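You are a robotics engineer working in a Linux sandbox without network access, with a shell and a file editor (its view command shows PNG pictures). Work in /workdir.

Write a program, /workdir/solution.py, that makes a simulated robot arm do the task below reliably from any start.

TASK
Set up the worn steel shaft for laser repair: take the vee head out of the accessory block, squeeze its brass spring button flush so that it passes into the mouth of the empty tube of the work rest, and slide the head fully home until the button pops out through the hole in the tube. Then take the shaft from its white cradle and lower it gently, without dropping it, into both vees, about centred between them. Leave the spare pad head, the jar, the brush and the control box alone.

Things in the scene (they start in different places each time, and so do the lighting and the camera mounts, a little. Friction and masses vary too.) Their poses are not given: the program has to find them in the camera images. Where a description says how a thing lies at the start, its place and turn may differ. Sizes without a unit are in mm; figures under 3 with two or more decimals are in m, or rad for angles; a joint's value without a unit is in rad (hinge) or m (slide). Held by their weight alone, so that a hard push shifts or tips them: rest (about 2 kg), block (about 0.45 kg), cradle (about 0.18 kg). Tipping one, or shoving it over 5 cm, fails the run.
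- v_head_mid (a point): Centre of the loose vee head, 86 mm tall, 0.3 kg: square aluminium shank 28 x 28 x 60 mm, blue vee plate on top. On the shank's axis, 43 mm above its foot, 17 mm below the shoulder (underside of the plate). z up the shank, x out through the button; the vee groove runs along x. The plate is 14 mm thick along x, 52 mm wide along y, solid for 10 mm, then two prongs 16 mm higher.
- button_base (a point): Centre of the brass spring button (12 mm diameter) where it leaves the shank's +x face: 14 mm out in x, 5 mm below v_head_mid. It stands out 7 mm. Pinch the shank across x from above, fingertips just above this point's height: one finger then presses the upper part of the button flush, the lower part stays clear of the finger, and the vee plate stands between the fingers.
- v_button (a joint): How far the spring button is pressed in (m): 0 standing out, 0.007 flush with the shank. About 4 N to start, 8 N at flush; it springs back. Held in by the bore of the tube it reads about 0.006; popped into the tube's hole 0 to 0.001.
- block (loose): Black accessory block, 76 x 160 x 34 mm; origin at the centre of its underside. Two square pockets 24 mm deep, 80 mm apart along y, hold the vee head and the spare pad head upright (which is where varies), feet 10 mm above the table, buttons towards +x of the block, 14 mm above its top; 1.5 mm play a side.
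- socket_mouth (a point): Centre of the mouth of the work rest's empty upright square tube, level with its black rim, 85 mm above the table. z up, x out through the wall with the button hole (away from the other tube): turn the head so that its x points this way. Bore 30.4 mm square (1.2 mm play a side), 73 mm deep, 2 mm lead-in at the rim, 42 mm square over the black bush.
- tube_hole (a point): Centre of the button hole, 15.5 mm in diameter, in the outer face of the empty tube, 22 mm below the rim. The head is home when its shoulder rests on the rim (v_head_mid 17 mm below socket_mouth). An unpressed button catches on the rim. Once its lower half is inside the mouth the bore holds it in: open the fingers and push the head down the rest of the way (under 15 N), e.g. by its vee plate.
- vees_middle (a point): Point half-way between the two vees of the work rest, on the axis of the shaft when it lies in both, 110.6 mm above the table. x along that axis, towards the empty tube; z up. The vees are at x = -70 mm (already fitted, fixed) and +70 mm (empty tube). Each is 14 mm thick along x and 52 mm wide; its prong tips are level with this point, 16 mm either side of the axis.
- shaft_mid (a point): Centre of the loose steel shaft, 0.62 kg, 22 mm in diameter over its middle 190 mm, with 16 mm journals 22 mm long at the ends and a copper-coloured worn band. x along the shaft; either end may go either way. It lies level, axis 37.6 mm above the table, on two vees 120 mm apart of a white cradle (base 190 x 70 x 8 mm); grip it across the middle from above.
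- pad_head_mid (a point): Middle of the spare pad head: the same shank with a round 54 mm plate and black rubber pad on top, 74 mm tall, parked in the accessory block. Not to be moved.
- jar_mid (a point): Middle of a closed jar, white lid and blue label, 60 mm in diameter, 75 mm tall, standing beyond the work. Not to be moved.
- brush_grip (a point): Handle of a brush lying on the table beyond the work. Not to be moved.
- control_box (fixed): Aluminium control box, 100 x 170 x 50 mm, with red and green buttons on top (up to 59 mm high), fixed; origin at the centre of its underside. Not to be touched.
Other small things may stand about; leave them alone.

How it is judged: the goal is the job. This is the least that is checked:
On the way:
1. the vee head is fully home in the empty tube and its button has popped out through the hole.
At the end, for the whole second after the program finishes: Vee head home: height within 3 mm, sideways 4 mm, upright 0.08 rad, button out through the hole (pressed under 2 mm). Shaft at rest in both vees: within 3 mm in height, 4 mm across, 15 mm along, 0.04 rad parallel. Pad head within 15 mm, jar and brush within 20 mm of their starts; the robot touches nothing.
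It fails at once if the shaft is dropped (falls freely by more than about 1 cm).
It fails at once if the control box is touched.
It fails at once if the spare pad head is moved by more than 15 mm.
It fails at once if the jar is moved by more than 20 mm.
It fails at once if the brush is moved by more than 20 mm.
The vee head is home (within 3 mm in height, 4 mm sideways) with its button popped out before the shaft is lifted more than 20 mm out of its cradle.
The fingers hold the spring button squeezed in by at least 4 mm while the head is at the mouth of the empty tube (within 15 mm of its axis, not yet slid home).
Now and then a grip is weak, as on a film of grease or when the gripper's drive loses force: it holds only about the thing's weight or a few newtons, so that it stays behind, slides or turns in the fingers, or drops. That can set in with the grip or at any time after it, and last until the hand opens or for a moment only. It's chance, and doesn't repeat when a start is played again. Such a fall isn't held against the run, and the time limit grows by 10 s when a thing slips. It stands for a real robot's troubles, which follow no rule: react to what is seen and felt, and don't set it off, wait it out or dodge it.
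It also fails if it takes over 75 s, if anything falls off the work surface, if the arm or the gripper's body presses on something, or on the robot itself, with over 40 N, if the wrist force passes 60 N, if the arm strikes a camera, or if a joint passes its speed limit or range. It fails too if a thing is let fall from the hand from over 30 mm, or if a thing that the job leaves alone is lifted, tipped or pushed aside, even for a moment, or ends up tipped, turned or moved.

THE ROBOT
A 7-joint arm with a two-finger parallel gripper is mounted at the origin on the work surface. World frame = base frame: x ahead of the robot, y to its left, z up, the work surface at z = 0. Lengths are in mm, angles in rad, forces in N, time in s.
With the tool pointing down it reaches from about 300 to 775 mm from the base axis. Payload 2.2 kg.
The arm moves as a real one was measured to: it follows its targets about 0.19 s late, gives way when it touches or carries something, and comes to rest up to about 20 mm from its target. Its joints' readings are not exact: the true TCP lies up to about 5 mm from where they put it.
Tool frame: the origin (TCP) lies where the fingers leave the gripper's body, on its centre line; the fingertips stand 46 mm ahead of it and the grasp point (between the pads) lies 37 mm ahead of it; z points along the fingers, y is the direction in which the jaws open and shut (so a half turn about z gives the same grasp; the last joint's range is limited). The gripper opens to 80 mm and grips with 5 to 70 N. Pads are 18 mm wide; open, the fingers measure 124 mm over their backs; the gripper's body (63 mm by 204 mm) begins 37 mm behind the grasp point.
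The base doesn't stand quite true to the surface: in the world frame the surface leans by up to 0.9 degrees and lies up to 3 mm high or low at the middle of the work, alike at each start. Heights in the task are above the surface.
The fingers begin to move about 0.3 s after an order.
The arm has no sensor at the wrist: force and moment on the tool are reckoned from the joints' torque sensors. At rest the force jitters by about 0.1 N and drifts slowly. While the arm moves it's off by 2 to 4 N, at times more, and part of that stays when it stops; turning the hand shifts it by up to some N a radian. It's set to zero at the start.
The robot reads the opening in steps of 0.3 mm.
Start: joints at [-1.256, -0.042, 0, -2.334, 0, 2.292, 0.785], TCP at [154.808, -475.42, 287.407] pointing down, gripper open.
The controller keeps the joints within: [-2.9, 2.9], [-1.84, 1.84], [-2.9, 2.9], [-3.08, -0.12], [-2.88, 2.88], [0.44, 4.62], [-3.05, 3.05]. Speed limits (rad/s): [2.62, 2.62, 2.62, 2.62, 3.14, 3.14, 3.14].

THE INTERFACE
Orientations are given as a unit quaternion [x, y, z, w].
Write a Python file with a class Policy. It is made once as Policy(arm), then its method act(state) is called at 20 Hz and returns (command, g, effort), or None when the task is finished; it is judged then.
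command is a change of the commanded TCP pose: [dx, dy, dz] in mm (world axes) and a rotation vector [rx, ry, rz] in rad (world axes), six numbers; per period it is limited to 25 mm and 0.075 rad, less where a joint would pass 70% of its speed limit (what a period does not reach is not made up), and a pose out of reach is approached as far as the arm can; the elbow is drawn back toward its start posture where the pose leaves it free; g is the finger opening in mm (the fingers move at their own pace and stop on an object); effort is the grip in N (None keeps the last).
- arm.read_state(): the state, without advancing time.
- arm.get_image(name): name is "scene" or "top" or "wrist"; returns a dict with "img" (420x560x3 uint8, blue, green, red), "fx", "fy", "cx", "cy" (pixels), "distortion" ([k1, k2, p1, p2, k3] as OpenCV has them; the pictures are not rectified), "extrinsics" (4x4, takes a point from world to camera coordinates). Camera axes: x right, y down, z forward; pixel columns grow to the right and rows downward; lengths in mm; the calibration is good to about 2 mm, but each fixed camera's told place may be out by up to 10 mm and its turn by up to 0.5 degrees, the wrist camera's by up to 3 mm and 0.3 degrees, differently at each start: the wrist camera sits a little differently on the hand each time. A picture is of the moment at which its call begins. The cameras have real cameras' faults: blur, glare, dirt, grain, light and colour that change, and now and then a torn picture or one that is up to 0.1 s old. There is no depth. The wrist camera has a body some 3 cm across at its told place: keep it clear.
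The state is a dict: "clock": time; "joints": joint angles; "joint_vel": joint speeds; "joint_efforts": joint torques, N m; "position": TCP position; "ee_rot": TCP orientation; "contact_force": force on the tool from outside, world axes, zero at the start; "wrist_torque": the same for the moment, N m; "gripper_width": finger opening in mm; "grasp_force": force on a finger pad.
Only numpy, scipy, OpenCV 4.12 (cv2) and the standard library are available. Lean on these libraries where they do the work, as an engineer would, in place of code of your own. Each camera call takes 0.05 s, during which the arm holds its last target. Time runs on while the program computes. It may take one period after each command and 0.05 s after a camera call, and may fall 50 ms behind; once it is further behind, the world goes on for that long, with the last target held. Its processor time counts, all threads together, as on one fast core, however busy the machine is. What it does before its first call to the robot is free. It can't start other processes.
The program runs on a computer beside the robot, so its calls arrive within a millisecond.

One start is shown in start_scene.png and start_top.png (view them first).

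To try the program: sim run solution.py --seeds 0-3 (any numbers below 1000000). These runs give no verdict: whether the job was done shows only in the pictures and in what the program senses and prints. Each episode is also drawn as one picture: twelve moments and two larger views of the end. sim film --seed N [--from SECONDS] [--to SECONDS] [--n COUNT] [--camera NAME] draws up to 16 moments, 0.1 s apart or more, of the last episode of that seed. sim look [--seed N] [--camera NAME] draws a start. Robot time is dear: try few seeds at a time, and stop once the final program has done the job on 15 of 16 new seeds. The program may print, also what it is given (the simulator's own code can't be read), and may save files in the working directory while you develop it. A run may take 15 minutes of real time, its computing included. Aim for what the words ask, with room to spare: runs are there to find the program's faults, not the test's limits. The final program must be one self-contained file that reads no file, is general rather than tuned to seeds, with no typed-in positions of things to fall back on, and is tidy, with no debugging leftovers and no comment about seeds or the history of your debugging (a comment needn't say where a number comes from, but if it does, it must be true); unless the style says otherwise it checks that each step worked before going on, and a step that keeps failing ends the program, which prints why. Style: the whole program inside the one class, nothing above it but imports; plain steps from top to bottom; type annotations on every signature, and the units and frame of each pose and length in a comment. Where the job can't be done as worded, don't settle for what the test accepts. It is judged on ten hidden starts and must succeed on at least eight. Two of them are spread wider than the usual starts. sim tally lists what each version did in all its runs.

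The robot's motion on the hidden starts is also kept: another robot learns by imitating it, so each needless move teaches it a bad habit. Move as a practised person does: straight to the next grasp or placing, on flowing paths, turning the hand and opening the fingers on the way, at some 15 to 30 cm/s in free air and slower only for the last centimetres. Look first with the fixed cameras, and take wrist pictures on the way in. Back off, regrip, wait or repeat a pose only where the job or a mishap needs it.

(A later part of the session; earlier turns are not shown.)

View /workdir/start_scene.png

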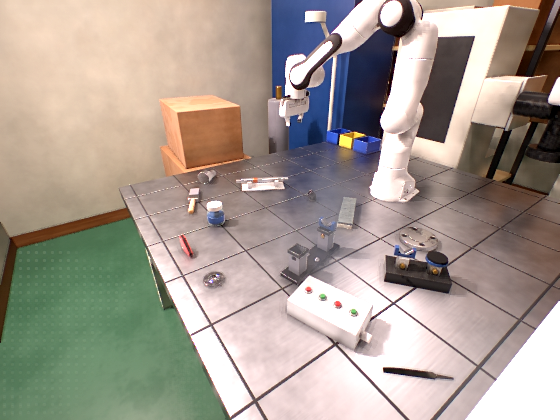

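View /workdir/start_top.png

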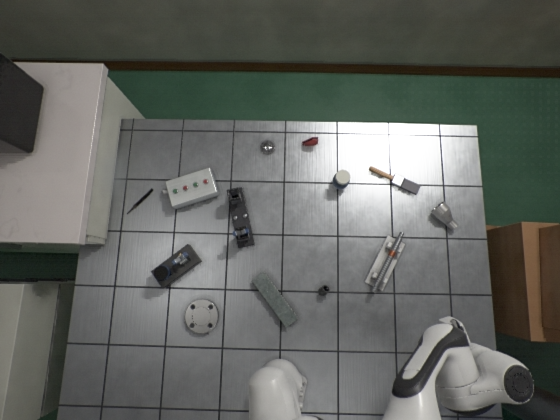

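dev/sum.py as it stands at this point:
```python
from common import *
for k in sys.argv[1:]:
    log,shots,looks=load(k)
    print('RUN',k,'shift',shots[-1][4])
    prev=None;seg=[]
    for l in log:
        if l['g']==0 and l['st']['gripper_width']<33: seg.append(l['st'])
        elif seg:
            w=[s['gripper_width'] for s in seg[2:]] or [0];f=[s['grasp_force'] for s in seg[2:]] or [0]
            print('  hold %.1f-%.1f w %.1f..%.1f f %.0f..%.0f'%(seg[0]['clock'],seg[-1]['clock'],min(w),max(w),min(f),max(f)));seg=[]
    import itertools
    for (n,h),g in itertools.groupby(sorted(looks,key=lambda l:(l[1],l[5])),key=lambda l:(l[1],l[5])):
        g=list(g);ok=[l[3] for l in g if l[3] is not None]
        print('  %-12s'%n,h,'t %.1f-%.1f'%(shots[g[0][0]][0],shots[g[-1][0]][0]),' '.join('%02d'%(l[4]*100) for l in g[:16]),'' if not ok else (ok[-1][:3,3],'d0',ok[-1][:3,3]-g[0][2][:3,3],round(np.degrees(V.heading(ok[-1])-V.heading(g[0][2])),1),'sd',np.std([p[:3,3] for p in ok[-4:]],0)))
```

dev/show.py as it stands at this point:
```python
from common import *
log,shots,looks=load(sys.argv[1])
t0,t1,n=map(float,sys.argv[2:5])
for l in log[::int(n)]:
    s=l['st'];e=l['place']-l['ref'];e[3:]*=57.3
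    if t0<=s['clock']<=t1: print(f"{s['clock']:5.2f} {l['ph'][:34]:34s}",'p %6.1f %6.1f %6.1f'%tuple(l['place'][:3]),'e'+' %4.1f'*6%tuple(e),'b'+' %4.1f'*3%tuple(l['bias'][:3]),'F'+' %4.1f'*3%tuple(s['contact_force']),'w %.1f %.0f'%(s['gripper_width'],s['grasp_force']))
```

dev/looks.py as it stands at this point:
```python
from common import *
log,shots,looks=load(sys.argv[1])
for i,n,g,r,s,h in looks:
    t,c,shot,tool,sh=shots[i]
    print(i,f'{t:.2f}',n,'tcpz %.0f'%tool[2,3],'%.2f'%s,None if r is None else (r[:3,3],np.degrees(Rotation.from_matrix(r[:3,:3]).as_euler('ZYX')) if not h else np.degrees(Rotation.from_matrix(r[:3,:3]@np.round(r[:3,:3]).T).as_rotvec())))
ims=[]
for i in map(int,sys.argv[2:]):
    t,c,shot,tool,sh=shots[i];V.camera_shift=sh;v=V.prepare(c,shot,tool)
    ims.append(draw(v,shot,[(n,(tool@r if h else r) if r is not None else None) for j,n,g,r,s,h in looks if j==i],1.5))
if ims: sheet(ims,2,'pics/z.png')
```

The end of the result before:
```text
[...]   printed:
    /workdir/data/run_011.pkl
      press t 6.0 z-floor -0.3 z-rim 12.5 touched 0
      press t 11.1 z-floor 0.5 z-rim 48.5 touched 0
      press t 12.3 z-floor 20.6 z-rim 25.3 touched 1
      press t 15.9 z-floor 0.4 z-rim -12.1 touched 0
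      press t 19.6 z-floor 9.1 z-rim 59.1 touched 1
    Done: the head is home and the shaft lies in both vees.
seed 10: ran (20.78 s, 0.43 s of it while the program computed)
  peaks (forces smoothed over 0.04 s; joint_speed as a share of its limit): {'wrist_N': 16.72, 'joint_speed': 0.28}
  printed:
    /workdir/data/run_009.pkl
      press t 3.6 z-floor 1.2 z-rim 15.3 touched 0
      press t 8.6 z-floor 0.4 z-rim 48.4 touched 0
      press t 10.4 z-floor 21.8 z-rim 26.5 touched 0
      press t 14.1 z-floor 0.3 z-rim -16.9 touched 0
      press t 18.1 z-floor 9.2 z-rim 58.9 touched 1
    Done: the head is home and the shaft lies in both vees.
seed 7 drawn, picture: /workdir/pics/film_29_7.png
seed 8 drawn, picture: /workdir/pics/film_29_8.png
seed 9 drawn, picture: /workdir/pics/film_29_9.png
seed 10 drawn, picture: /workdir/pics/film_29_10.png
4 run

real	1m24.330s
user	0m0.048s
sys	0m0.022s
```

```bash
cd /workdir; export OMP_NUM_THREADS=1 OPENBLAS_NUM_THREADS=1
python3 dev/sum.py 8 9 10 11 | sed 's/array//g;s/np.float64//g'; python3 dev/show.py 8 3 10 2;echo; python3 dev/show.py 9 8.2 10.8 2; python3 dev/looks.py 8 | grep -E "block|rest|head"|cut -c1-150
```

```text
RUN 8 shift [-0.68  0.73  0.32]
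  hold 4.5-10.8 w 27.8..27.8 f 69..69
  hold 16.9-21.2 w 20.8..20.8 f 70..70
  block        0 t 2.4-3.3 35 43 46 59 58 54 55 53 50 50 (([ 474.62, -184.39,   56.95]), 'd0', ([ 6.13, -4.39,  3.95]), (-1.8), 'sd', ([0.42, 0.05, 0.68]))
  cradle       0 t 15.0-15.9 34 38 57 71 72 68 63 64 69 69 (([454.28, 409.06,  36.64]), 'd0', ([ 0.98,  6.44, -0.96]), (1.1), 'sd', ([0.11, 0.11, 0.06]))
  fitted rest  0 t 12.7-12.7 57 (([700.99, -36.34,  90.16]), 'd0', ([0.1 , 0.12, 1.  ]), (0.1), 'sd', ([0., 0., 0.]))
  head         1 t 6.3-9.4 43 43 43 45 46 45 45 45 44 44 43 43 44 45 44 44 (([-2.73,  0.17, 44.26]), 'd0', ([-1.35,  0.17,  0.02]), (-0.1), 'sd', ([0.01, 0.01, 0.  ]))
  rest         0 t 6.4-9.4 38 40 48 51 51 49 53 48 50 55 63 57 59 59 (([700.88, -36.45,  89.19]), 'd0', ([-4.55,  2.08,  4.19]), (0.3), 'sd', ([0.04, 0.09, 0.11]))
  shaft        0 t 22.7-22.7 74 (([633.03, -53.56, 114.48]), 'd0', ([-0.01,  0.15, -0.27]), (-0.4), 'sd', ([0., 0., 0.]))
  shaft        1 t 19.9-20.5 41 42 (([-0.94,  0.1 , 33.6 ]), 'd0', ([-0.58,  0.1 , -0.05]), (-0.0), 'sd', ([0.07, 0.06, 0.01]))
RUN 9 shift [ 0.9   1.49 -0.99]
  hold 4.0-8.3 w 27.5..27.5 f 70..70
  hold 14.3-18.0 w 20.8..20.8 f 70..70
  block        0 t 2.0-2.9 43 54 69 73 72 71 64 57 56 53 (([ 419.16, -311.72,   57.  ]), 'd0', ([ 3.24, -6.84,  4.  ]), (-2.9), 'sd', ([0.08, 0.1 , 0.38]))
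  cradle       0 t 12.3-13.2 39 44 55 62 63 64 63 68 68 65 (([511.81, 175.76,  37.55]), 'd0', ([-0.56,  5.45, -0.05]), (-1.0), 'sd', ([0.04, 0.08, 0.22]))
  fitted rest  0 t 10.7-10.7 60 (([678.56, -97.67,  88.25]), 'd0', ([-0.15,  0.99, -0.08]), (0.3), 'sd', ([0., 0., 0.]))
  head         1 t 6.0-6.9 44 44 53 51 52 52 52 53 52 53 (([-2.25, -0.13, 43.91]), 'd0', ([-1.05, -0.13,  0.03]), (-0.1), 'sd', ([0.03, 0.01, 0.  ]))
  rest         0 t 6.1-6.9 34 38 47 50 52 50 47 50 47 (([678.84, -98.7 ,  88.46]), 'd0', ([-0.41, -1.99,  3.46]), (-1.0), 'sd', ([0.16, 0.12, 0.15]))
  shaft        0 t 19.5-19.5 65 (([ 610.48, -111.49,  113.8 ]), 'd0', ([ 0.46,  0.65, -0.14]), (-0.3), 'sd', ([0., 0., 0.]))
  shaft        1 t 16.5-17.1 51 48 (([-1.26,  0.09, 34.14]), 'd0', ([-0.35,  0.09, -0.04]), (-0.0), 'sd', ([0.02, 0.02, 0.  ]))
RUN 10 shift [0.05 1.12 0.39]
  hold 6.7-10.6 w 27.5..27.5 f 70..70
  hold 16.5-19.9 w 20.8..20.8 f 70..70
  block        0 t 4.1-5.5 52 66 68 69 67 62 60 59 59 60 58 60 61 64 63 (([632.72, 232.15,  55.82]), 'd0', ([0.36, 2.11, 2.82]), (-1.0), 'sd', ([0.05, 0.03, 0.1 ]))
  cradle       0 t 14.7-15.4 48 53 61 64 66 66 66 68 69 (([ 434.76, -240.54,   40.87]), 'd0', ([-1.56,  0.27,  3.27]), (-1.6), 'sd', ([0.21, 0.15, 0.07]))
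  fitted rest  0 t 12.4-12.4 51 (([596.91,  17.41,  88.96]), 'd0', ([-1.08,  0.48,  0.23]), (0.1), 'sd', ([0., 0., 0.]))
  head         1 t 8.2-9.2 49 48 45 57 55 55 57 55 54 55 (([-1.8 ,  0.45, 44.49]), 'd0', ([-1.51,  0.45,  2.54]), (-0.1), 'sd', ([0.01, 0.01, 0.  ]))
  rest         0 t 8.3-9.2 37 46 52 54 54 55 54 52 51 (([598.14,  16.98,  88.39]), 'd0', ([1.21, 2.13, 3.39]), (0.6), 'sd', ([0.1 , 0.08, 0.15]))
  shaft        0 t 21.4-21.4 77 (([542.69, -25.76, 113.64]), 'd0', ([ 0.87, -0.93, -0.69]), (0.1), 'sd', ([0., 0., 0.]))
  shaft        1 t 18.4-19.0 53 53 (([-0.19,  0.38, 33.9 ]), 'd0', ([ 0.63,  0.38, -0.07]), (0.0), 'sd', ([0.02, 0.01, 0.01]))
RUN 11 shift [-0.68 -1.19  0.43]
  hold 6.3-10.8 w 27.5..27.5 f 70..70
  hold 16.1-19.5 w 20.8..20.8 f 70..70
  block        0 t 4.0-5.1 49 55 68 67 67 64 59 52 49 52 58 52 (([536.77, 253.98,  55.6 ]), 'd0', ([-7.23, -8.42,  2.6 ]), (2.1), 'sd', ([0.07, 0.13, 0.53]))
  cradle       0 t 14.2-15.1 32 39 57 62 64 62 60 66 68 67 (([ 488.92, -420.58,   42.37]), 'd0', ([-2.48, -1.54,  4.77]), (0.4), 'sd', ([0.05, 0.11, 0.14]))
  fitted rest  0 t 12.6-12.6 57 (([ 546.6 , -105.78,   90.07]), 'd0', ([ 0.21, -0.1 ,  1.46]), (-0.5), 'sd', ([0., 0., 0.]))
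  head         1 t 8.4-9.4 52 51 53 53 52 52 53 53 53 53 52 (([-0.64,  0.1 , 42.36]), 'd0', ([-0.83,  0.1 , -0.02]), (-0.1), 'sd', ([0.02, 0.01, 0.  ]))
  rest         0 t 8.5-9.4 36 43 52 54 55 55 53 53 54 50 (([ 546.41, -105.49,   88.61]), 'd0', ([-2.88,  1.31,  3.61]), (0.3), 'sd', ([0.03, 0.14, 0.13]))
  shaft        0 t 21.0-21.0 71 (([ 490.09, -146.82,  114.47]), 'd0', ([0.12, 0.29, 0.26]), (-0.5), 'sd', ([0., 0., 0.]))
  shaft        1 t 18.1-18.7 52 38 (([-0.45,  0.35, 34.33]), 'd0', ([-0.16,  0.35, -0.07]), (0.0), 'sd', ([0.08, 0.22, 0.01]))
 3.04 until_done/fit_head/pick_head/appr p  473.9 -182.9  177.7 e  0.6  1.0  2.7  0.3  0.2 -0.0 b  2.1  0.1 -2.2 F -0.5  0.9  2.1 w 56.0 0
 3.24 until_done/fit_head/pick_head/appr p  473.3 -184.2  130.8 e -0.3 -0.1  2.7 -0.0 -0.1 -0.2 b  2.1 -0.1 -3.2 F -0.6  0.6  0.3 w 56.0 0
 3.39 until_done/fit_head/pick_head/pres p  472.6 -185.0  109.3 e -1.0 -0.9 -0.1 -0.1 -0.3 -0.1 b  2.3  0.2 -3.3 F -0.7  0.1 -1.4 w 56.0 0
 3.49 until_done/fit_head/pick_head/pres p  473.2 -185.1  104.9 e -0.4 -0.9 -2.1 -0.0 -0.2 -0.2 b  2.3  0.3 -3.1 F -0.5 -0.6  1.6 w 56.0 0
 3.59 until_done/fit_head/pick_head/pres p  474.7 -185.4  102.8 e  1.0 -1.0 -3.4  0.1 -0.2 -0.4 b  2.1  0.5 -2.6 F -3.2  0.4  1.5 w 56.0 0
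 3.69 until_done/fit_head/pick_head/pres p  475.3 -185.4   99.9 e  1.6 -1.1 -3.6  0.1 -0.0 -0.4 b  1.9  0.6 -2.1 F -1.5 -0.5  0.2 w 56.0 0
 3.79 until_done/fit_head/pick_head/pres p  476.0 -185.9   99.5 e  2.2 -1.5 -1.1 -0.1 -0.2 -0.3 b  1.5  0.9 -1.8 F -1.6 -1.3  2.7 w 56.0 0
 3.89 until_done/fit_head/pick_head/pres p  476.4 -185.8   99.5 e  2.6 -1.4  1.1 -0.3 -0.3 -0.2 b  1.0  1.2 -1.9 F -1.6  1.2  2.3 w 56.0 0
 3.99 until_done/fit_head/pick_head/pres p  476.1 -185.6   99.6 e  2.3 -1.2  1.5 -0.2 -0.3 -0.1 b  0.5  1.5 -2.1 F -0.5  1.9  1.9 w 56.0 0
 4.09 until_done/fit_head/pick_head/pres p  475.9 -185.3   99.6 e  2.1 -0.9  1.5 -0.1 -0.3 -0.1 b  0.0  1.7 -2.4 F -0.6  1.5  2.4 w 56.0 0
 4.19 until_done/fit_head/pick_head/take p  475.9 -185.3   99.6 e  2.1 -0.9  1.5 -0.1 -0.3 -0.1 b -0.4  1.9 -2.7 F -0.8  0.8  3.2 w 56.0 0
 4.29 until_done/fit_head/pick_head/take p  475.9 -185.3   99.6 e  2.1 -0.9  1.5 -0.1 -0.3 -0.1 b -0.8  2.0 -2.9 F -0.8  0.4  3.6 w 49.9 0
 4.39 until_done/fit_head/pick_head/take p  475.9 -185.3   99.6 e  2.1 -0.9  1.5 -0.1 -0.3 -0.1 b -1.2  2.2 -3.2 F  0.5  2.4  2.1 w 40.4 2
 4.49 until_done/fit_head/pick_head/take p  476.0 -184.4   99.6 e  2.2  0.0  1.5 -0.1 -0.2 -0.0 b -1.2  2.2 -3.4 F  0.8  0.4  5.7 w 30.6 8
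 4.59 until_done/fit_head/pick_head/rise p  475.4 -184.9   99.6 e  0.1 -0.0 -0.0  0.0  0.0  0.0 b -1.2  2.2 -3.4 F -3.1  2.5  8.6 w 27.8 69
 4.69 until_done/fit_head/pick_head/rise p  475.6 -185.0   99.8 e  0.3 -0.1  0.2  0.0  0.0 -0.0 b -1.3  2.2 -3.5 F -0.6  2.5 -0.2 w 27.8 69
 4.79 until_done/fit_head/pick_head/rise p  475.6 -184.8  100.6 e  0.3  0.1 -0.2  0.1 -0.0 -0.0 b -1.3  2.2 -3.5 F -0.6  0.8 -1.4 w 27.8 69
 4.89 until_done/fit_head/pick_head/rise p  475.1 -185.1  106.0 e -0.1 -0.2 -0.8  0.3 -0.2 -0.1 b -1.3  2.2 -3.3 F -1.1 -0.2 -4.0 w 27.8 69
 4.99 until_done/fit_head/pick_head/rise p  474.8 -186.8  118.8 e -0.5 -1.9 -0.8  0.4 -0.2 -0.1 b -1.3  2.3 -3.2 F -0.9  0.3 -4.7 w 27.8 69
 5.09 until_done/fit_head/insert_head/ap p  474.6 -188.5  137.4 e -0.6 -3.6 -0.2  0.2 -0.1 -0.1 b -1.2  2.8 -3.1 F -1.7  1.7 -4.6 w 27.8 69
 5.19 until_done/fit_head/insert_head/ap p  474.9 -188.7  158.0 e -0.4 -3.8  0.4  0.1 -0.0 -0.1 b -1.2  3.3 -3.2 F -2.3 -0.9 -3.8 w 27.8 69
 5.29 until_done/fit_head/insert_head/ap p  476.4 -186.1  178.2 e  0.0 -1.9  0.6 -0.2  0.0  0.1 b -1.1  3.7 -3.3 F -1.9 -0.9 -4.1 w 27.8 69
 5.39 until_done/fit_head/insert_head/ap p  483.5 -179.1  196.4 e  1.4  1.5 -0.7 -0.3  0.1  0.3 b -1.3  3.7 -3.2 F -0.9 -0.4 -3.4 w 27.8 69
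 5.49 until_done/fit_head/insert_head/ap p  497.2 -168.2  210.3 e  2.6  4.6 -2.3 -0.2  0.1  0.2 b -1.7  3.2 -2.9 F -4.8  0.3 -3.1 w 27.8 69
 5.59 until_done/fit_head/insert_head/ap p  515.8 -155.5  219.0 e  2.4  5.3 -2.7 -0.0  0.3  0.2 b -2.0  2.7 -2.4 F -2.2 -0.7 -2.4 w 27.8 69
 5.69 until_done/fit_head/insert_head/ap p  537.6 -142.2  222.6 e  1.8  4.6 -2.2  0.2  0.4  0.2 b -2.3  2.1 -2.0 F -0.9  0.5 -2.4 w 27.8 69
 5.79 until_done/fit_head/insert_head/ap p  559.9 -129.0  223.7 e  1.3  3.4 -1.3  0.2  0.4  0.2 b -2.4  1.6 -1.8 F -2.6 -0.2 -3.6 w 27.8 69
 5.89 until_done/fit_head/insert_head/ap p  582.4 -115.2  224.1 e  0.9  2.8 -0.9  0.2  0.3  0.2 b -2.5  1.1 -1.6 F -0.8  0.8 -2.1 w 27.8 69
 5.99 until_done/fit_head/insert_head/ap p  605.0 -101.4  224.1 e  0.7  2.3 -0.9  0.1  0.3  0.1 b -2.6  0.7 -1.5 F -1.4  0.7 -2.5 w 27.8 69
 6.09 until_done/fit_head/insert_head/ap p  627.8  -87.5  223.9 e  0.6  1.7 -1.1 -0.0  0.3  0.1 b -2.6  0.4 -1.3 F -1.8 -1.5 -2.8 w 27.8 69
 6.19 until_done/fit_head/insert_head/ap p  650.7  -73.6  223.8 e  0.6  1.3 -1.2 -0.1  0.3  0.1 b -2.7  0.2 -1.1 F -1.7 -0.5 -3.0 w 27.8 69
 6.39 until_done/fit_head/insert_head/ap p  688.0  -50.7  223.3 e -1.7 -0.7 -1.7 -0.2  0.3  0.2 b -2.2  0.3 -0.6 F  0.3  1.2 -2.3 w 27.8 69
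 6.59 until_done/fit_head/insert_head/ap p  701.8  -43.3  223.4 e -3.2 -3.0 -1.6 -0.1  0.2  0.0 b -1.2  1.2  0.1 F  0.6 -0.7 -0.4 w 27.8 69
 6.79 until_done/fit_head/insert_head/ap p  702.0  -41.4  221.6 e -1.0 -1.8 -0.4  0.0  0.1  0.1 b -0.6  2.0  0.3 F -0.3 -2.2 -1.4 w 27.8 69
 6.99 until_done/fit_head/insert_head/ap p  700.2  -38.2  205.2 e -1.0  1.2  1.0 -0.1  0.0  0.2 b -0.3  1.8  0.1 F -1.0 -1.3 -0.9 w 27.8 69
 7.19 until_done/fit_head/insert_head/ap p  700.7  -37.4  188.7 e -0.9  2.0  0.1 -0.1 -0.1  0.2 b  0.1  1.1 -0.1 F -0.8  1.5 -1.7 w 27.8 69
 7.39 until_done/fit_head/insert_head/lo p  700.9  -38.7  186.0 e -0.7  0.7 -1.1 -0.2 -0.1  0.1 b  0.2  1.0  0.2 F -0.9  0.8 -0.6 w 27.8 69
 7.49 until_done/fit_head/insert_head/lo p  701.3  -39.3  186.6 e -0.4  0.0 -0.5 -0.1 -0.1  0.0 b  0.3  1.0  0.3 F -0.3  0.6 -0.9 w 27.8 69
 7.59 until_done/fit_head/insert_head/lo p  701.4  -39.7  185.5 e -0.3 -0.4 -0.5 -0.1 -0.1 -0.1 b  0.3  1.0  0.4 F  0.1  0.5 -0.7 w 27.8 69
 7.69 until_done/fit_head/insert_head/lo p  701.1  -39.9  182.2 e -0.6 -0.7 -0.6  0.0  0.1 -0.2 b  0.4  1.1  0.5 F -0.7  0.4 -0.3 w 27.8 69
 7.79 until_done/fit_head/insert_head/lo p  701.2  -40.3  178.4 e -0.6 -1.0 -0.7  0.1  0.1 -0.3 b  0.5  1.3  0.6 F  0.1  0.7 -0.9 w 27.8 69
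 7.89 until_done/fit_head/insert_head/lo p  701.4  -40.4  175.4 e -0.3 -1.2 -0.1  0.0  0.0 -0.3 b  0.6  1.5  0.7 F -2.7 -0.1  4.9 w 27.8 69
 7.99 until_done/fit_head/insert_head/ri p  701.8  -39.8  175.5 e  0.0  0.0  0.0  0.0  0.0 -0.0 b  0.6  1.5 -0.1 F -1.1 -0.8  1.7 w 27.8 69
 8.09 until_done/fit_head/insert_head/ri p  702.0  -38.9  174.5 e  0.2  0.9 -1.0  0.1 -0.0 -0.1 b  0.6  1.4 -0.0 F -0.8  1.2 -1.8 w 27.8 69
 8.19 until_done/fit_head/insert_head/ri p  702.0  -38.3  174.5 e  0.2  1.5 -1.2  0.1 -0.0 -0.1 b  0.5  1.2  0.2 F -2.1 -1.4 -3.6 w 27.8 69
 8.29 until_done/fit_head/insert_head/ap p  702.3  -39.3  176.8 e  0.6  0.5 -1.1  0.0 -0.2 -0.2 b  0.4  1.0  0.4 F  0.1 -3.2 -4.2 w 27.8 69
 8.39 until_done/fit_head/insert_head/ap p  702.4  -40.6  181.0 e  0.6 -0.8 -1.8 -0.0 -0.2 -0.3 b  0.3  1.1  0.7 F -1.7  0.5 -4.4 w 27.8 69
 8.49 until_done/fit_head/insert_head/ap p  702.1  -41.3  184.6 e  0.3 -1.6 -2.4  0.0 -0.1 -0.3 b  0.2  1.3  1.1 F  0.1 -1.6 -3.8 w 27.8 69
 8.59 until_done/fit_head/insert_head/ap p  701.9  -41.2  186.3 e  0.1 -1.5 -2.2  0.0 -0.1 -0.2 b  0.1  1.6  1.4 F  0.4 -1.5 -1.9 w 27.8 69
 8.69 until_done/fit_head/insert_head/ap p  701.9  -40.6  187.1 e  0.1 -0.9 -1.5 -0.0 -0.1 -0.2 b  0.1  1.8  1.7 F -0.3 -0.9 -3.4 w 27.8 69
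 8.79 until_done/fit_head/insert_head/ap p  702.0  -39.8  187.6 e  0.2 -0.1 -0.9 -0.0 -0.1 -0.1 b  0.1  1.8  1.9 F  0.1  0.2 -4.0 w 27.8 69
 8.89 until_done/fit_head/insert_head/ap p  701.9  -39.3  187.7 e  0.2  0.2 -0.9  0.0 -0.1 -0.1 b  0.0  1.8  2.1 F  0.6 -0.6 -5.1 w 27.8 69
 9.09 until_done/fit_head/insert_head/ap p  701.7  -39.5  187.5 e -0.0 -0.1 -1.0  0.0 -0.1 -0.1 b -0.0  1.8  2.4 F  0.3  1.1 -4.7 w 27.8 69
 9.29 until_done/fit_head/insert_head/ap p  701.8  -39.7  187.5 e -0.0 -0.5 -1.0 -0.0 -0.1 -0.1 b -0.0  2.0  2.7 F -0.5  0.4 -4.3 w 27.8 69
 9.44 until_done/fit_head/insert_head/lo p  701.8  -39.4  187.5 e  0.0 -0.1 -1.0 -0.0 -0.1 -0.1 b -0.1  2.0  3.0 F -1.2 -0.2 -3.8 w 27.8 69
 9.54 until_done/fit_head/insert_head/lo p  701.8  -39.1  187.5 e  0.1  0.1 -0.7 -0.0 -0.0 -0.1 b -0.1  2.0  3.1 F -1.4  0.7 -3.3 w 27.8 69
 9.64 until_done/fit_head/insert_head/lo p  701.7  -38.9  186.8 e -0.0  0.1  0.1 -0.0  0.0 -0.0 b -0.1  2.0  3.1 F -0.4  0.3 -0.9 w 27.8 69
 9.74 until_done/fit_head/insert_head/lo p  701.2  -38.9  184.4 e -0.5  0.1  1.4 -0.0  0.2 -0.0 b -0.0  2.0  3.0 F -2.1 -1.5 -2.6 w 27.8 69
 9.84 until_done/fit_head/insert_head/lo p  701.0  -38.9  181.3 e -0.6  0.1  2.1 -0.0  0.2 -0.1 b  0.1  2.0  2.6 F  0.7 -1.3 -1.1 w 27.8 69
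 9.94 until_done/fit_head/insert_head/lo p  701.1  -38.9  177.6 e -0.5  0.2  2.1 -0.1  0.2 -0.1 b  0.3  2.0  2.2 F  0.7  0.9 -1.2 w 27.8 69

 8.28 until_done/fit_head/insert_head/lo p  678.7 -100.4  144.4 e -0.3  0.6 -0.1 -0.0  0.0 -0.1 b  1.1  1.3  0.7 F -0.3  0.6 -0.7 w 27.5 70
 8.38 until_done/fit_head/insert_head/lo p  678.6 -100.4  141.1 e -0.4  0.6  0.1  0.0  0.0 -0.1 b  1.1  1.3  0.7 F -0.2  0.3 -1.8 w 27.5 70
 8.48 until_done/fit_head/insert_head/lo p  678.5 -100.4  138.0 e -0.5  0.6  0.3 -0.0 -0.0 -0.1 b  1.1  1.3  0.6 F -0.9  1.4 -1.2 w 27.5 70
 8.58 until_done/fit_head/insert_head/lo p  678.5 -100.4  136.8 e -0.5  0.7  0.4 -0.0 -0.0 -0.1 b  1.1  1.3  0.5 F -1.3  0.5 -0.8 w 27.5 70
 8.68 until_done/fit_head/seat_head/rele p  678.6 -100.4  136.8 e -0.3  0.7  0.4 -0.0 -0.0 -0.1 b  1.1  1.3  0.5 F  1.5  0.4 -2.4 w 30.0 5
 8.78 until_done/fit_head/seat_head/rele p  679.0 -100.7  137.2 e  0.1  0.4  0.9 -0.0 -0.1 -0.0 b  1.1  1.3  0.3 F -2.6 -0.2  0.0 w 38.6 0
 8.88 until_done/fit_head/seat_head/pres p  678.9 -101.2  137.0 e -0.1 -0.2  0.7 -0.1 -0.1 -0.0 b  1.1  1.3  0.2 F -2.3 -0.2  0.6 w 48.3 0
 8.98 until_done/fit_head/seat_head/pres p  678.7 -101.6  136.7 e -0.2 -0.5  0.4 -0.1 -0.1 -0.0 b  1.1  1.3  0.1 F -1.0 -0.8  1.7 w 57.5 0
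 9.08 until_done/fit_head/seat_head/pres p  678.3 -101.6  134.7 e -0.7 -0.5 -0.7 -0.0  0.1 -0.0 b  1.1  1.3  0.2 F -0.3 -1.4  1.5 w 59.7 0
 9.18 until_done/fit_head/seat_head/pres p  678.1 -101.5  131.0 e -0.9 -0.4 -1.3 -0.0  0.1 -0.0 b  1.1  1.3  0.4 F -1.1 -0.9 -0.4 w 60.0 0
 9.28 until_done/fit_head/seat_head/pres p  678.0 -101.4  127.3 e -0.9 -0.3 -1.5 -0.1  0.1 -0.1 b  1.1  1.3  0.7 F -0.9  1.0 -1.7 w 60.0 0
 9.38 until_done/fit_head/seat_head/pres p  677.9 -101.2  123.9 e -1.0 -0.1 -1.4 -0.1  0.1 -0.0 b  1.1  1.3  0.9 F  0.1 -0.7 -0.8 w 60.0 0
 9.48 until_done/fit_head/seat_head/pres p  677.8 -101.0  120.8 e -1.1  0.0 -1.0 -0.0  0.0 -0.0 b  1.1  1.3  1.1 F  0.3 -0.1 -0.7 w 60.0 0
 9.58 until_done/fit_head/seat_head/pres p  677.9 -101.2  117.8 e -1.1 -0.1 -0.5 -0.0  0.0 -0.0 b  1.1  1.3  1.2 F -0.8  0.4 -0.3 w 60.0 0
 9.68 until_done/fit_head/seat_head/pres p  678.5 -101.6  115.6 e -0.5 -0.6  0.8 -0.1 -0.1 -0.1 b  1.1  1.3  1.1 F -2.1  0.9  5.6 w 60.0 0
 9.78 until_done/fit_head/seat_head/pres p  679.2 -101.6  115.7 e  0.2 -0.5  4.4 -0.1 -0.2 -0.1 b  1.1  1.3  0.7 F -3.0 -0.0  6.2 w 60.0 0
 9.88 until_done/fit_head/seat_head/pres p  679.5 -101.6  115.5 e  0.6 -0.5  7.7 -0.1 -0.2 -0.0 b  1.1  1.3  0.2 F -5.6  1.0  8.7 w 60.0 0
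 9.98 until_done/fit_head/seat_head/pres p  679.8 -101.7  115.3 e  0.9 -0.7 11.0 -0.1 -0.3 -0.0 b  1.1  1.3 -0.4 F -5.1  0.8 11.4 w 60.0 0
10.08 until_done/fit_head/seat_head/pres p  680.2 -101.8  115.1 e  1.2 -0.8 14.3 -0.2 -0.3 -0.0 b  1.1  1.3 -0.9 F -6.9  1.4 12.9 w 60.0 0
10.18 until_done/fit_head/seat_head/pres p  680.6 -102.0  114.9 e  1.7 -0.9 17.6 -0.3 -0.4  0.0 b  1.1  1.3 -1.4 F -6.5  0.5 13.9 w 60.0 0
10.28 until_done/fit_head/seat_head/pres p  681.0 -102.1  114.9 e  2.1 -1.0 20.8 -0.3 -0.5 -0.0 b  1.1  1.3 -1.9 F -5.4  1.6 14.4 w 60.0 0
10.38 until_done/fit_head/seat_head/pres p  681.0 -102.1  114.9 e  2.1 -1.1 21.8 -0.1 -0.5 -0.0 b  1.1  1.3 -2.4 F -6.4  2.2 15.4 w 60.0 0
10.48 until_done/fit_head/leave_head/ris p  681.1 -102.1  114.8 e  0.1  0.0 -0.0  0.0 -0.0  0.0 b  1.1  1.3 -2.4 F -6.7  2.3 15.6 w 60.0 0
10.58 until_done/fit_head/leave_head/ris p  681.6 -102.1  115.4 e  0.6  0.1  0.6 -0.0 -0.1  0.0 b  1.0  1.3 -2.4 F -3.0  1.7  4.8 w 60.0 0
10.73 until_done/fit_head/leave_head/wai p  682.0 -101.7  118.4 e  0.9  0.4  0.3  0.1 -0.1 -0.0 b  0.7  1.2 -2.6 F -0.6  1.3 -0.9 w 60.0 0
3 2.44 block tcpz 233 0.36 (array([ 474.06, -184.96,   56.45]), array([-147.27,    0.47,    0.15]))
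4 2.54 block tcpz 229 0.44 (array([ 474.15, -184.94,   57.1 ]), array([-146.51,   -0.39,    0.29]))
5 2.64 block tcpz 226 0.47 (array([ 473.76, -184.14,   55.56]), array([-147.23,   -0.16,   -0.36]))
6 2.74 block tcpz 223 0.59 (array([ 473.49, -183.89,   55.  ]), array([-146.23,   -0.35,   -0.22]))
7 2.84 block tcpz 216 0.58 (array([ 473.51, -184.05,   55.29]), array([-146.25,   -0.41,   -0.19]))
8 2.94 block tcpz 205 0.54 (array([ 473.56, -184.04,   55.1 ]), array([-146.32,   -0.41,   -0.08]))
9 3.04 block tcpz 188 0.55 (array([ 473.64, -184.35,   55.36]), array([-145.94,   -0.94,    0.05]))
10 3.14 block tcpz 166 0.53 (array([ 473.79, -184.43,   55.28]), array([-145.87,   -0.94,    0.08]))
11 3.24 block tcpz 142 0.51 (array([ 474.48, -184.5 ,   56.21]), array([-145.72,   -0.11,    0.12]))
12 3.34 block tcpz 121 0.50 (array([ 474.62, -184.39,   56.95]), array([-145.81,   -0.12,   -0.31]))
13 6.29 head tcpz 224 0.43 (array([-2.73,  0.17, 44.26]), array([-0.1 , -0.09, -0.07]))
14 6.39 rest tcpz 224 0.38 (array([700.07, -36.77,  88.59]), array([14.09,  0.06, -0.24]))
14 6.39 head tcpz 224 0.43 (array([-2.75,  0.13, 44.26]), array([-0.09, -0.11, -0.08]))
15 6.49 rest tcpz 223 0.41 (array([700.46, -36.75,  89.55]), array([14.24, -0.05, -0.24]))
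15 6.49 head tcpz 223 0.43 (array([-2.75,  0.07, 44.26]), array([-0.08, -0.09, -0.08]))
16 6.59 rest tcpz 223 0.49 (array([701.01, -37.22,  90.39]), array([14.13, -0.  ,  0.1 ]))
16 6.59 head tcpz 223 0.46 (array([-2.71,  0.08, 44.25]), array([-0.07, -0.09, -0.08]))
17 6.69 rest tcpz 224 0.52 (array([700.93, -36.83,  89.94]), array([14.22, -0.01, -0.06]))
17 6.69 head tcpz 224 0.46 (array([-2.73,  0.1 , 44.26]), array([-0.07, -0.11, -0.08]))
18 6.79 rest tcpz 223 0.52 (array([700.89, -36.83,  90.06]), array([14.2 , -0.03, -0.14]))
18 6.79 head tcpz 223 0.46 (array([-2.74,  0.09, 44.26]), array([-0.08, -0.08, -0.08]))
19 6.89 rest tcpz 219 0.50 (array([700.98, -37.  ,  89.8 ]), array([14.1 ,  0.01, -0.2 ]))
19 6.89 head tcpz 219 0.46 (array([-2.72,  0.07, 44.27]), array([-0.09, -0.03, -0.08]))
20 6.99 rest tcpz 210 0.53 (array([700.95, -36.74,  89.28]), array([14.2 ,  0.01, -0.09]))
20 6.99 head tcpz 210 0.45 (array([-2.68,  0.09, 44.26]), array([-0.07, -0.04, -0.08]))
21 7.09 rest tcpz 200 0.48 (array([701.07, -36.81,  89.36]), array([14.12, -0.01, -0.31]))
21 7.09 head tcpz 200 0.44 (array([-2.7 ,  0.11, 44.26]), array([-0.08, -0.07, -0.07]))
22 7.19 rest tcpz 191 0.50 (array([701.04, -36.58,  89.13]), array([14.24, -0.01, -0.2 ]))
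22 7.19 head tcpz 191 0.44 (array([-2.67,  0.16, 44.26]), array([-0.06, -0.07, -0.08]))
23 7.34 rest tcpz 186 0.56 (array([701.  , -36.64,  89.12]), array([14.26, -0.07, -0.15]))
23 7.34 head tcpz 186 0.44 (array([-2.68,  0.19, 44.26]), array([-0.08, -0.06, -0.08]))
24 8.99 head tcpz 188 0.44 (array([-2.7 ,  0.16, 44.26]), array([-0.08, -0.08, -0.08]))
25 9.09 rest tcpz 188 0.64 (array([700.97, -36.64,  89.31]), array([14.15, -0.1 , -0.35]))
25 9.09 head tcpz 188 0.44 (array([-2.69,  0.16, 44.26]), array([-0.09, -0.05, -0.08]))
26 9.19 rest tcpz 187 0.57 (array([700.85, -36.41,  89.  ]), array([14.32, -0.1 , -0.13]))
26 9.19 head tcpz 187 0.45 (array([-2.71,  0.18, 44.26]), array([-0.08, -0.05, -0.08]))
27 9.29 rest tcpz 188 0.60 (array([700.89, -36.47,  89.13]), array([14.28, -0.09, -0.23]))
27 9.29 head tcpz 188 0.45 (array([-2.7 ,  0.19, 44.25]), array([-0.08, -0.07, -0.08]))
28 9.39 rest tcpz 188 0.60 (array([700.88, -36.45,  89.19]), array([14.26, -0.1 , -0.26]))
28 9.39 head tcpz 188 0.44 (array([-2.73,  0.17, 44.26]), array([-0.09, -0.06, -0.08]))
29 12.69 fitted rest tcpz 117 0.57 (array([700.99, -36.34,  90.16]), array([14.41, -0.14, -0.35]))
```

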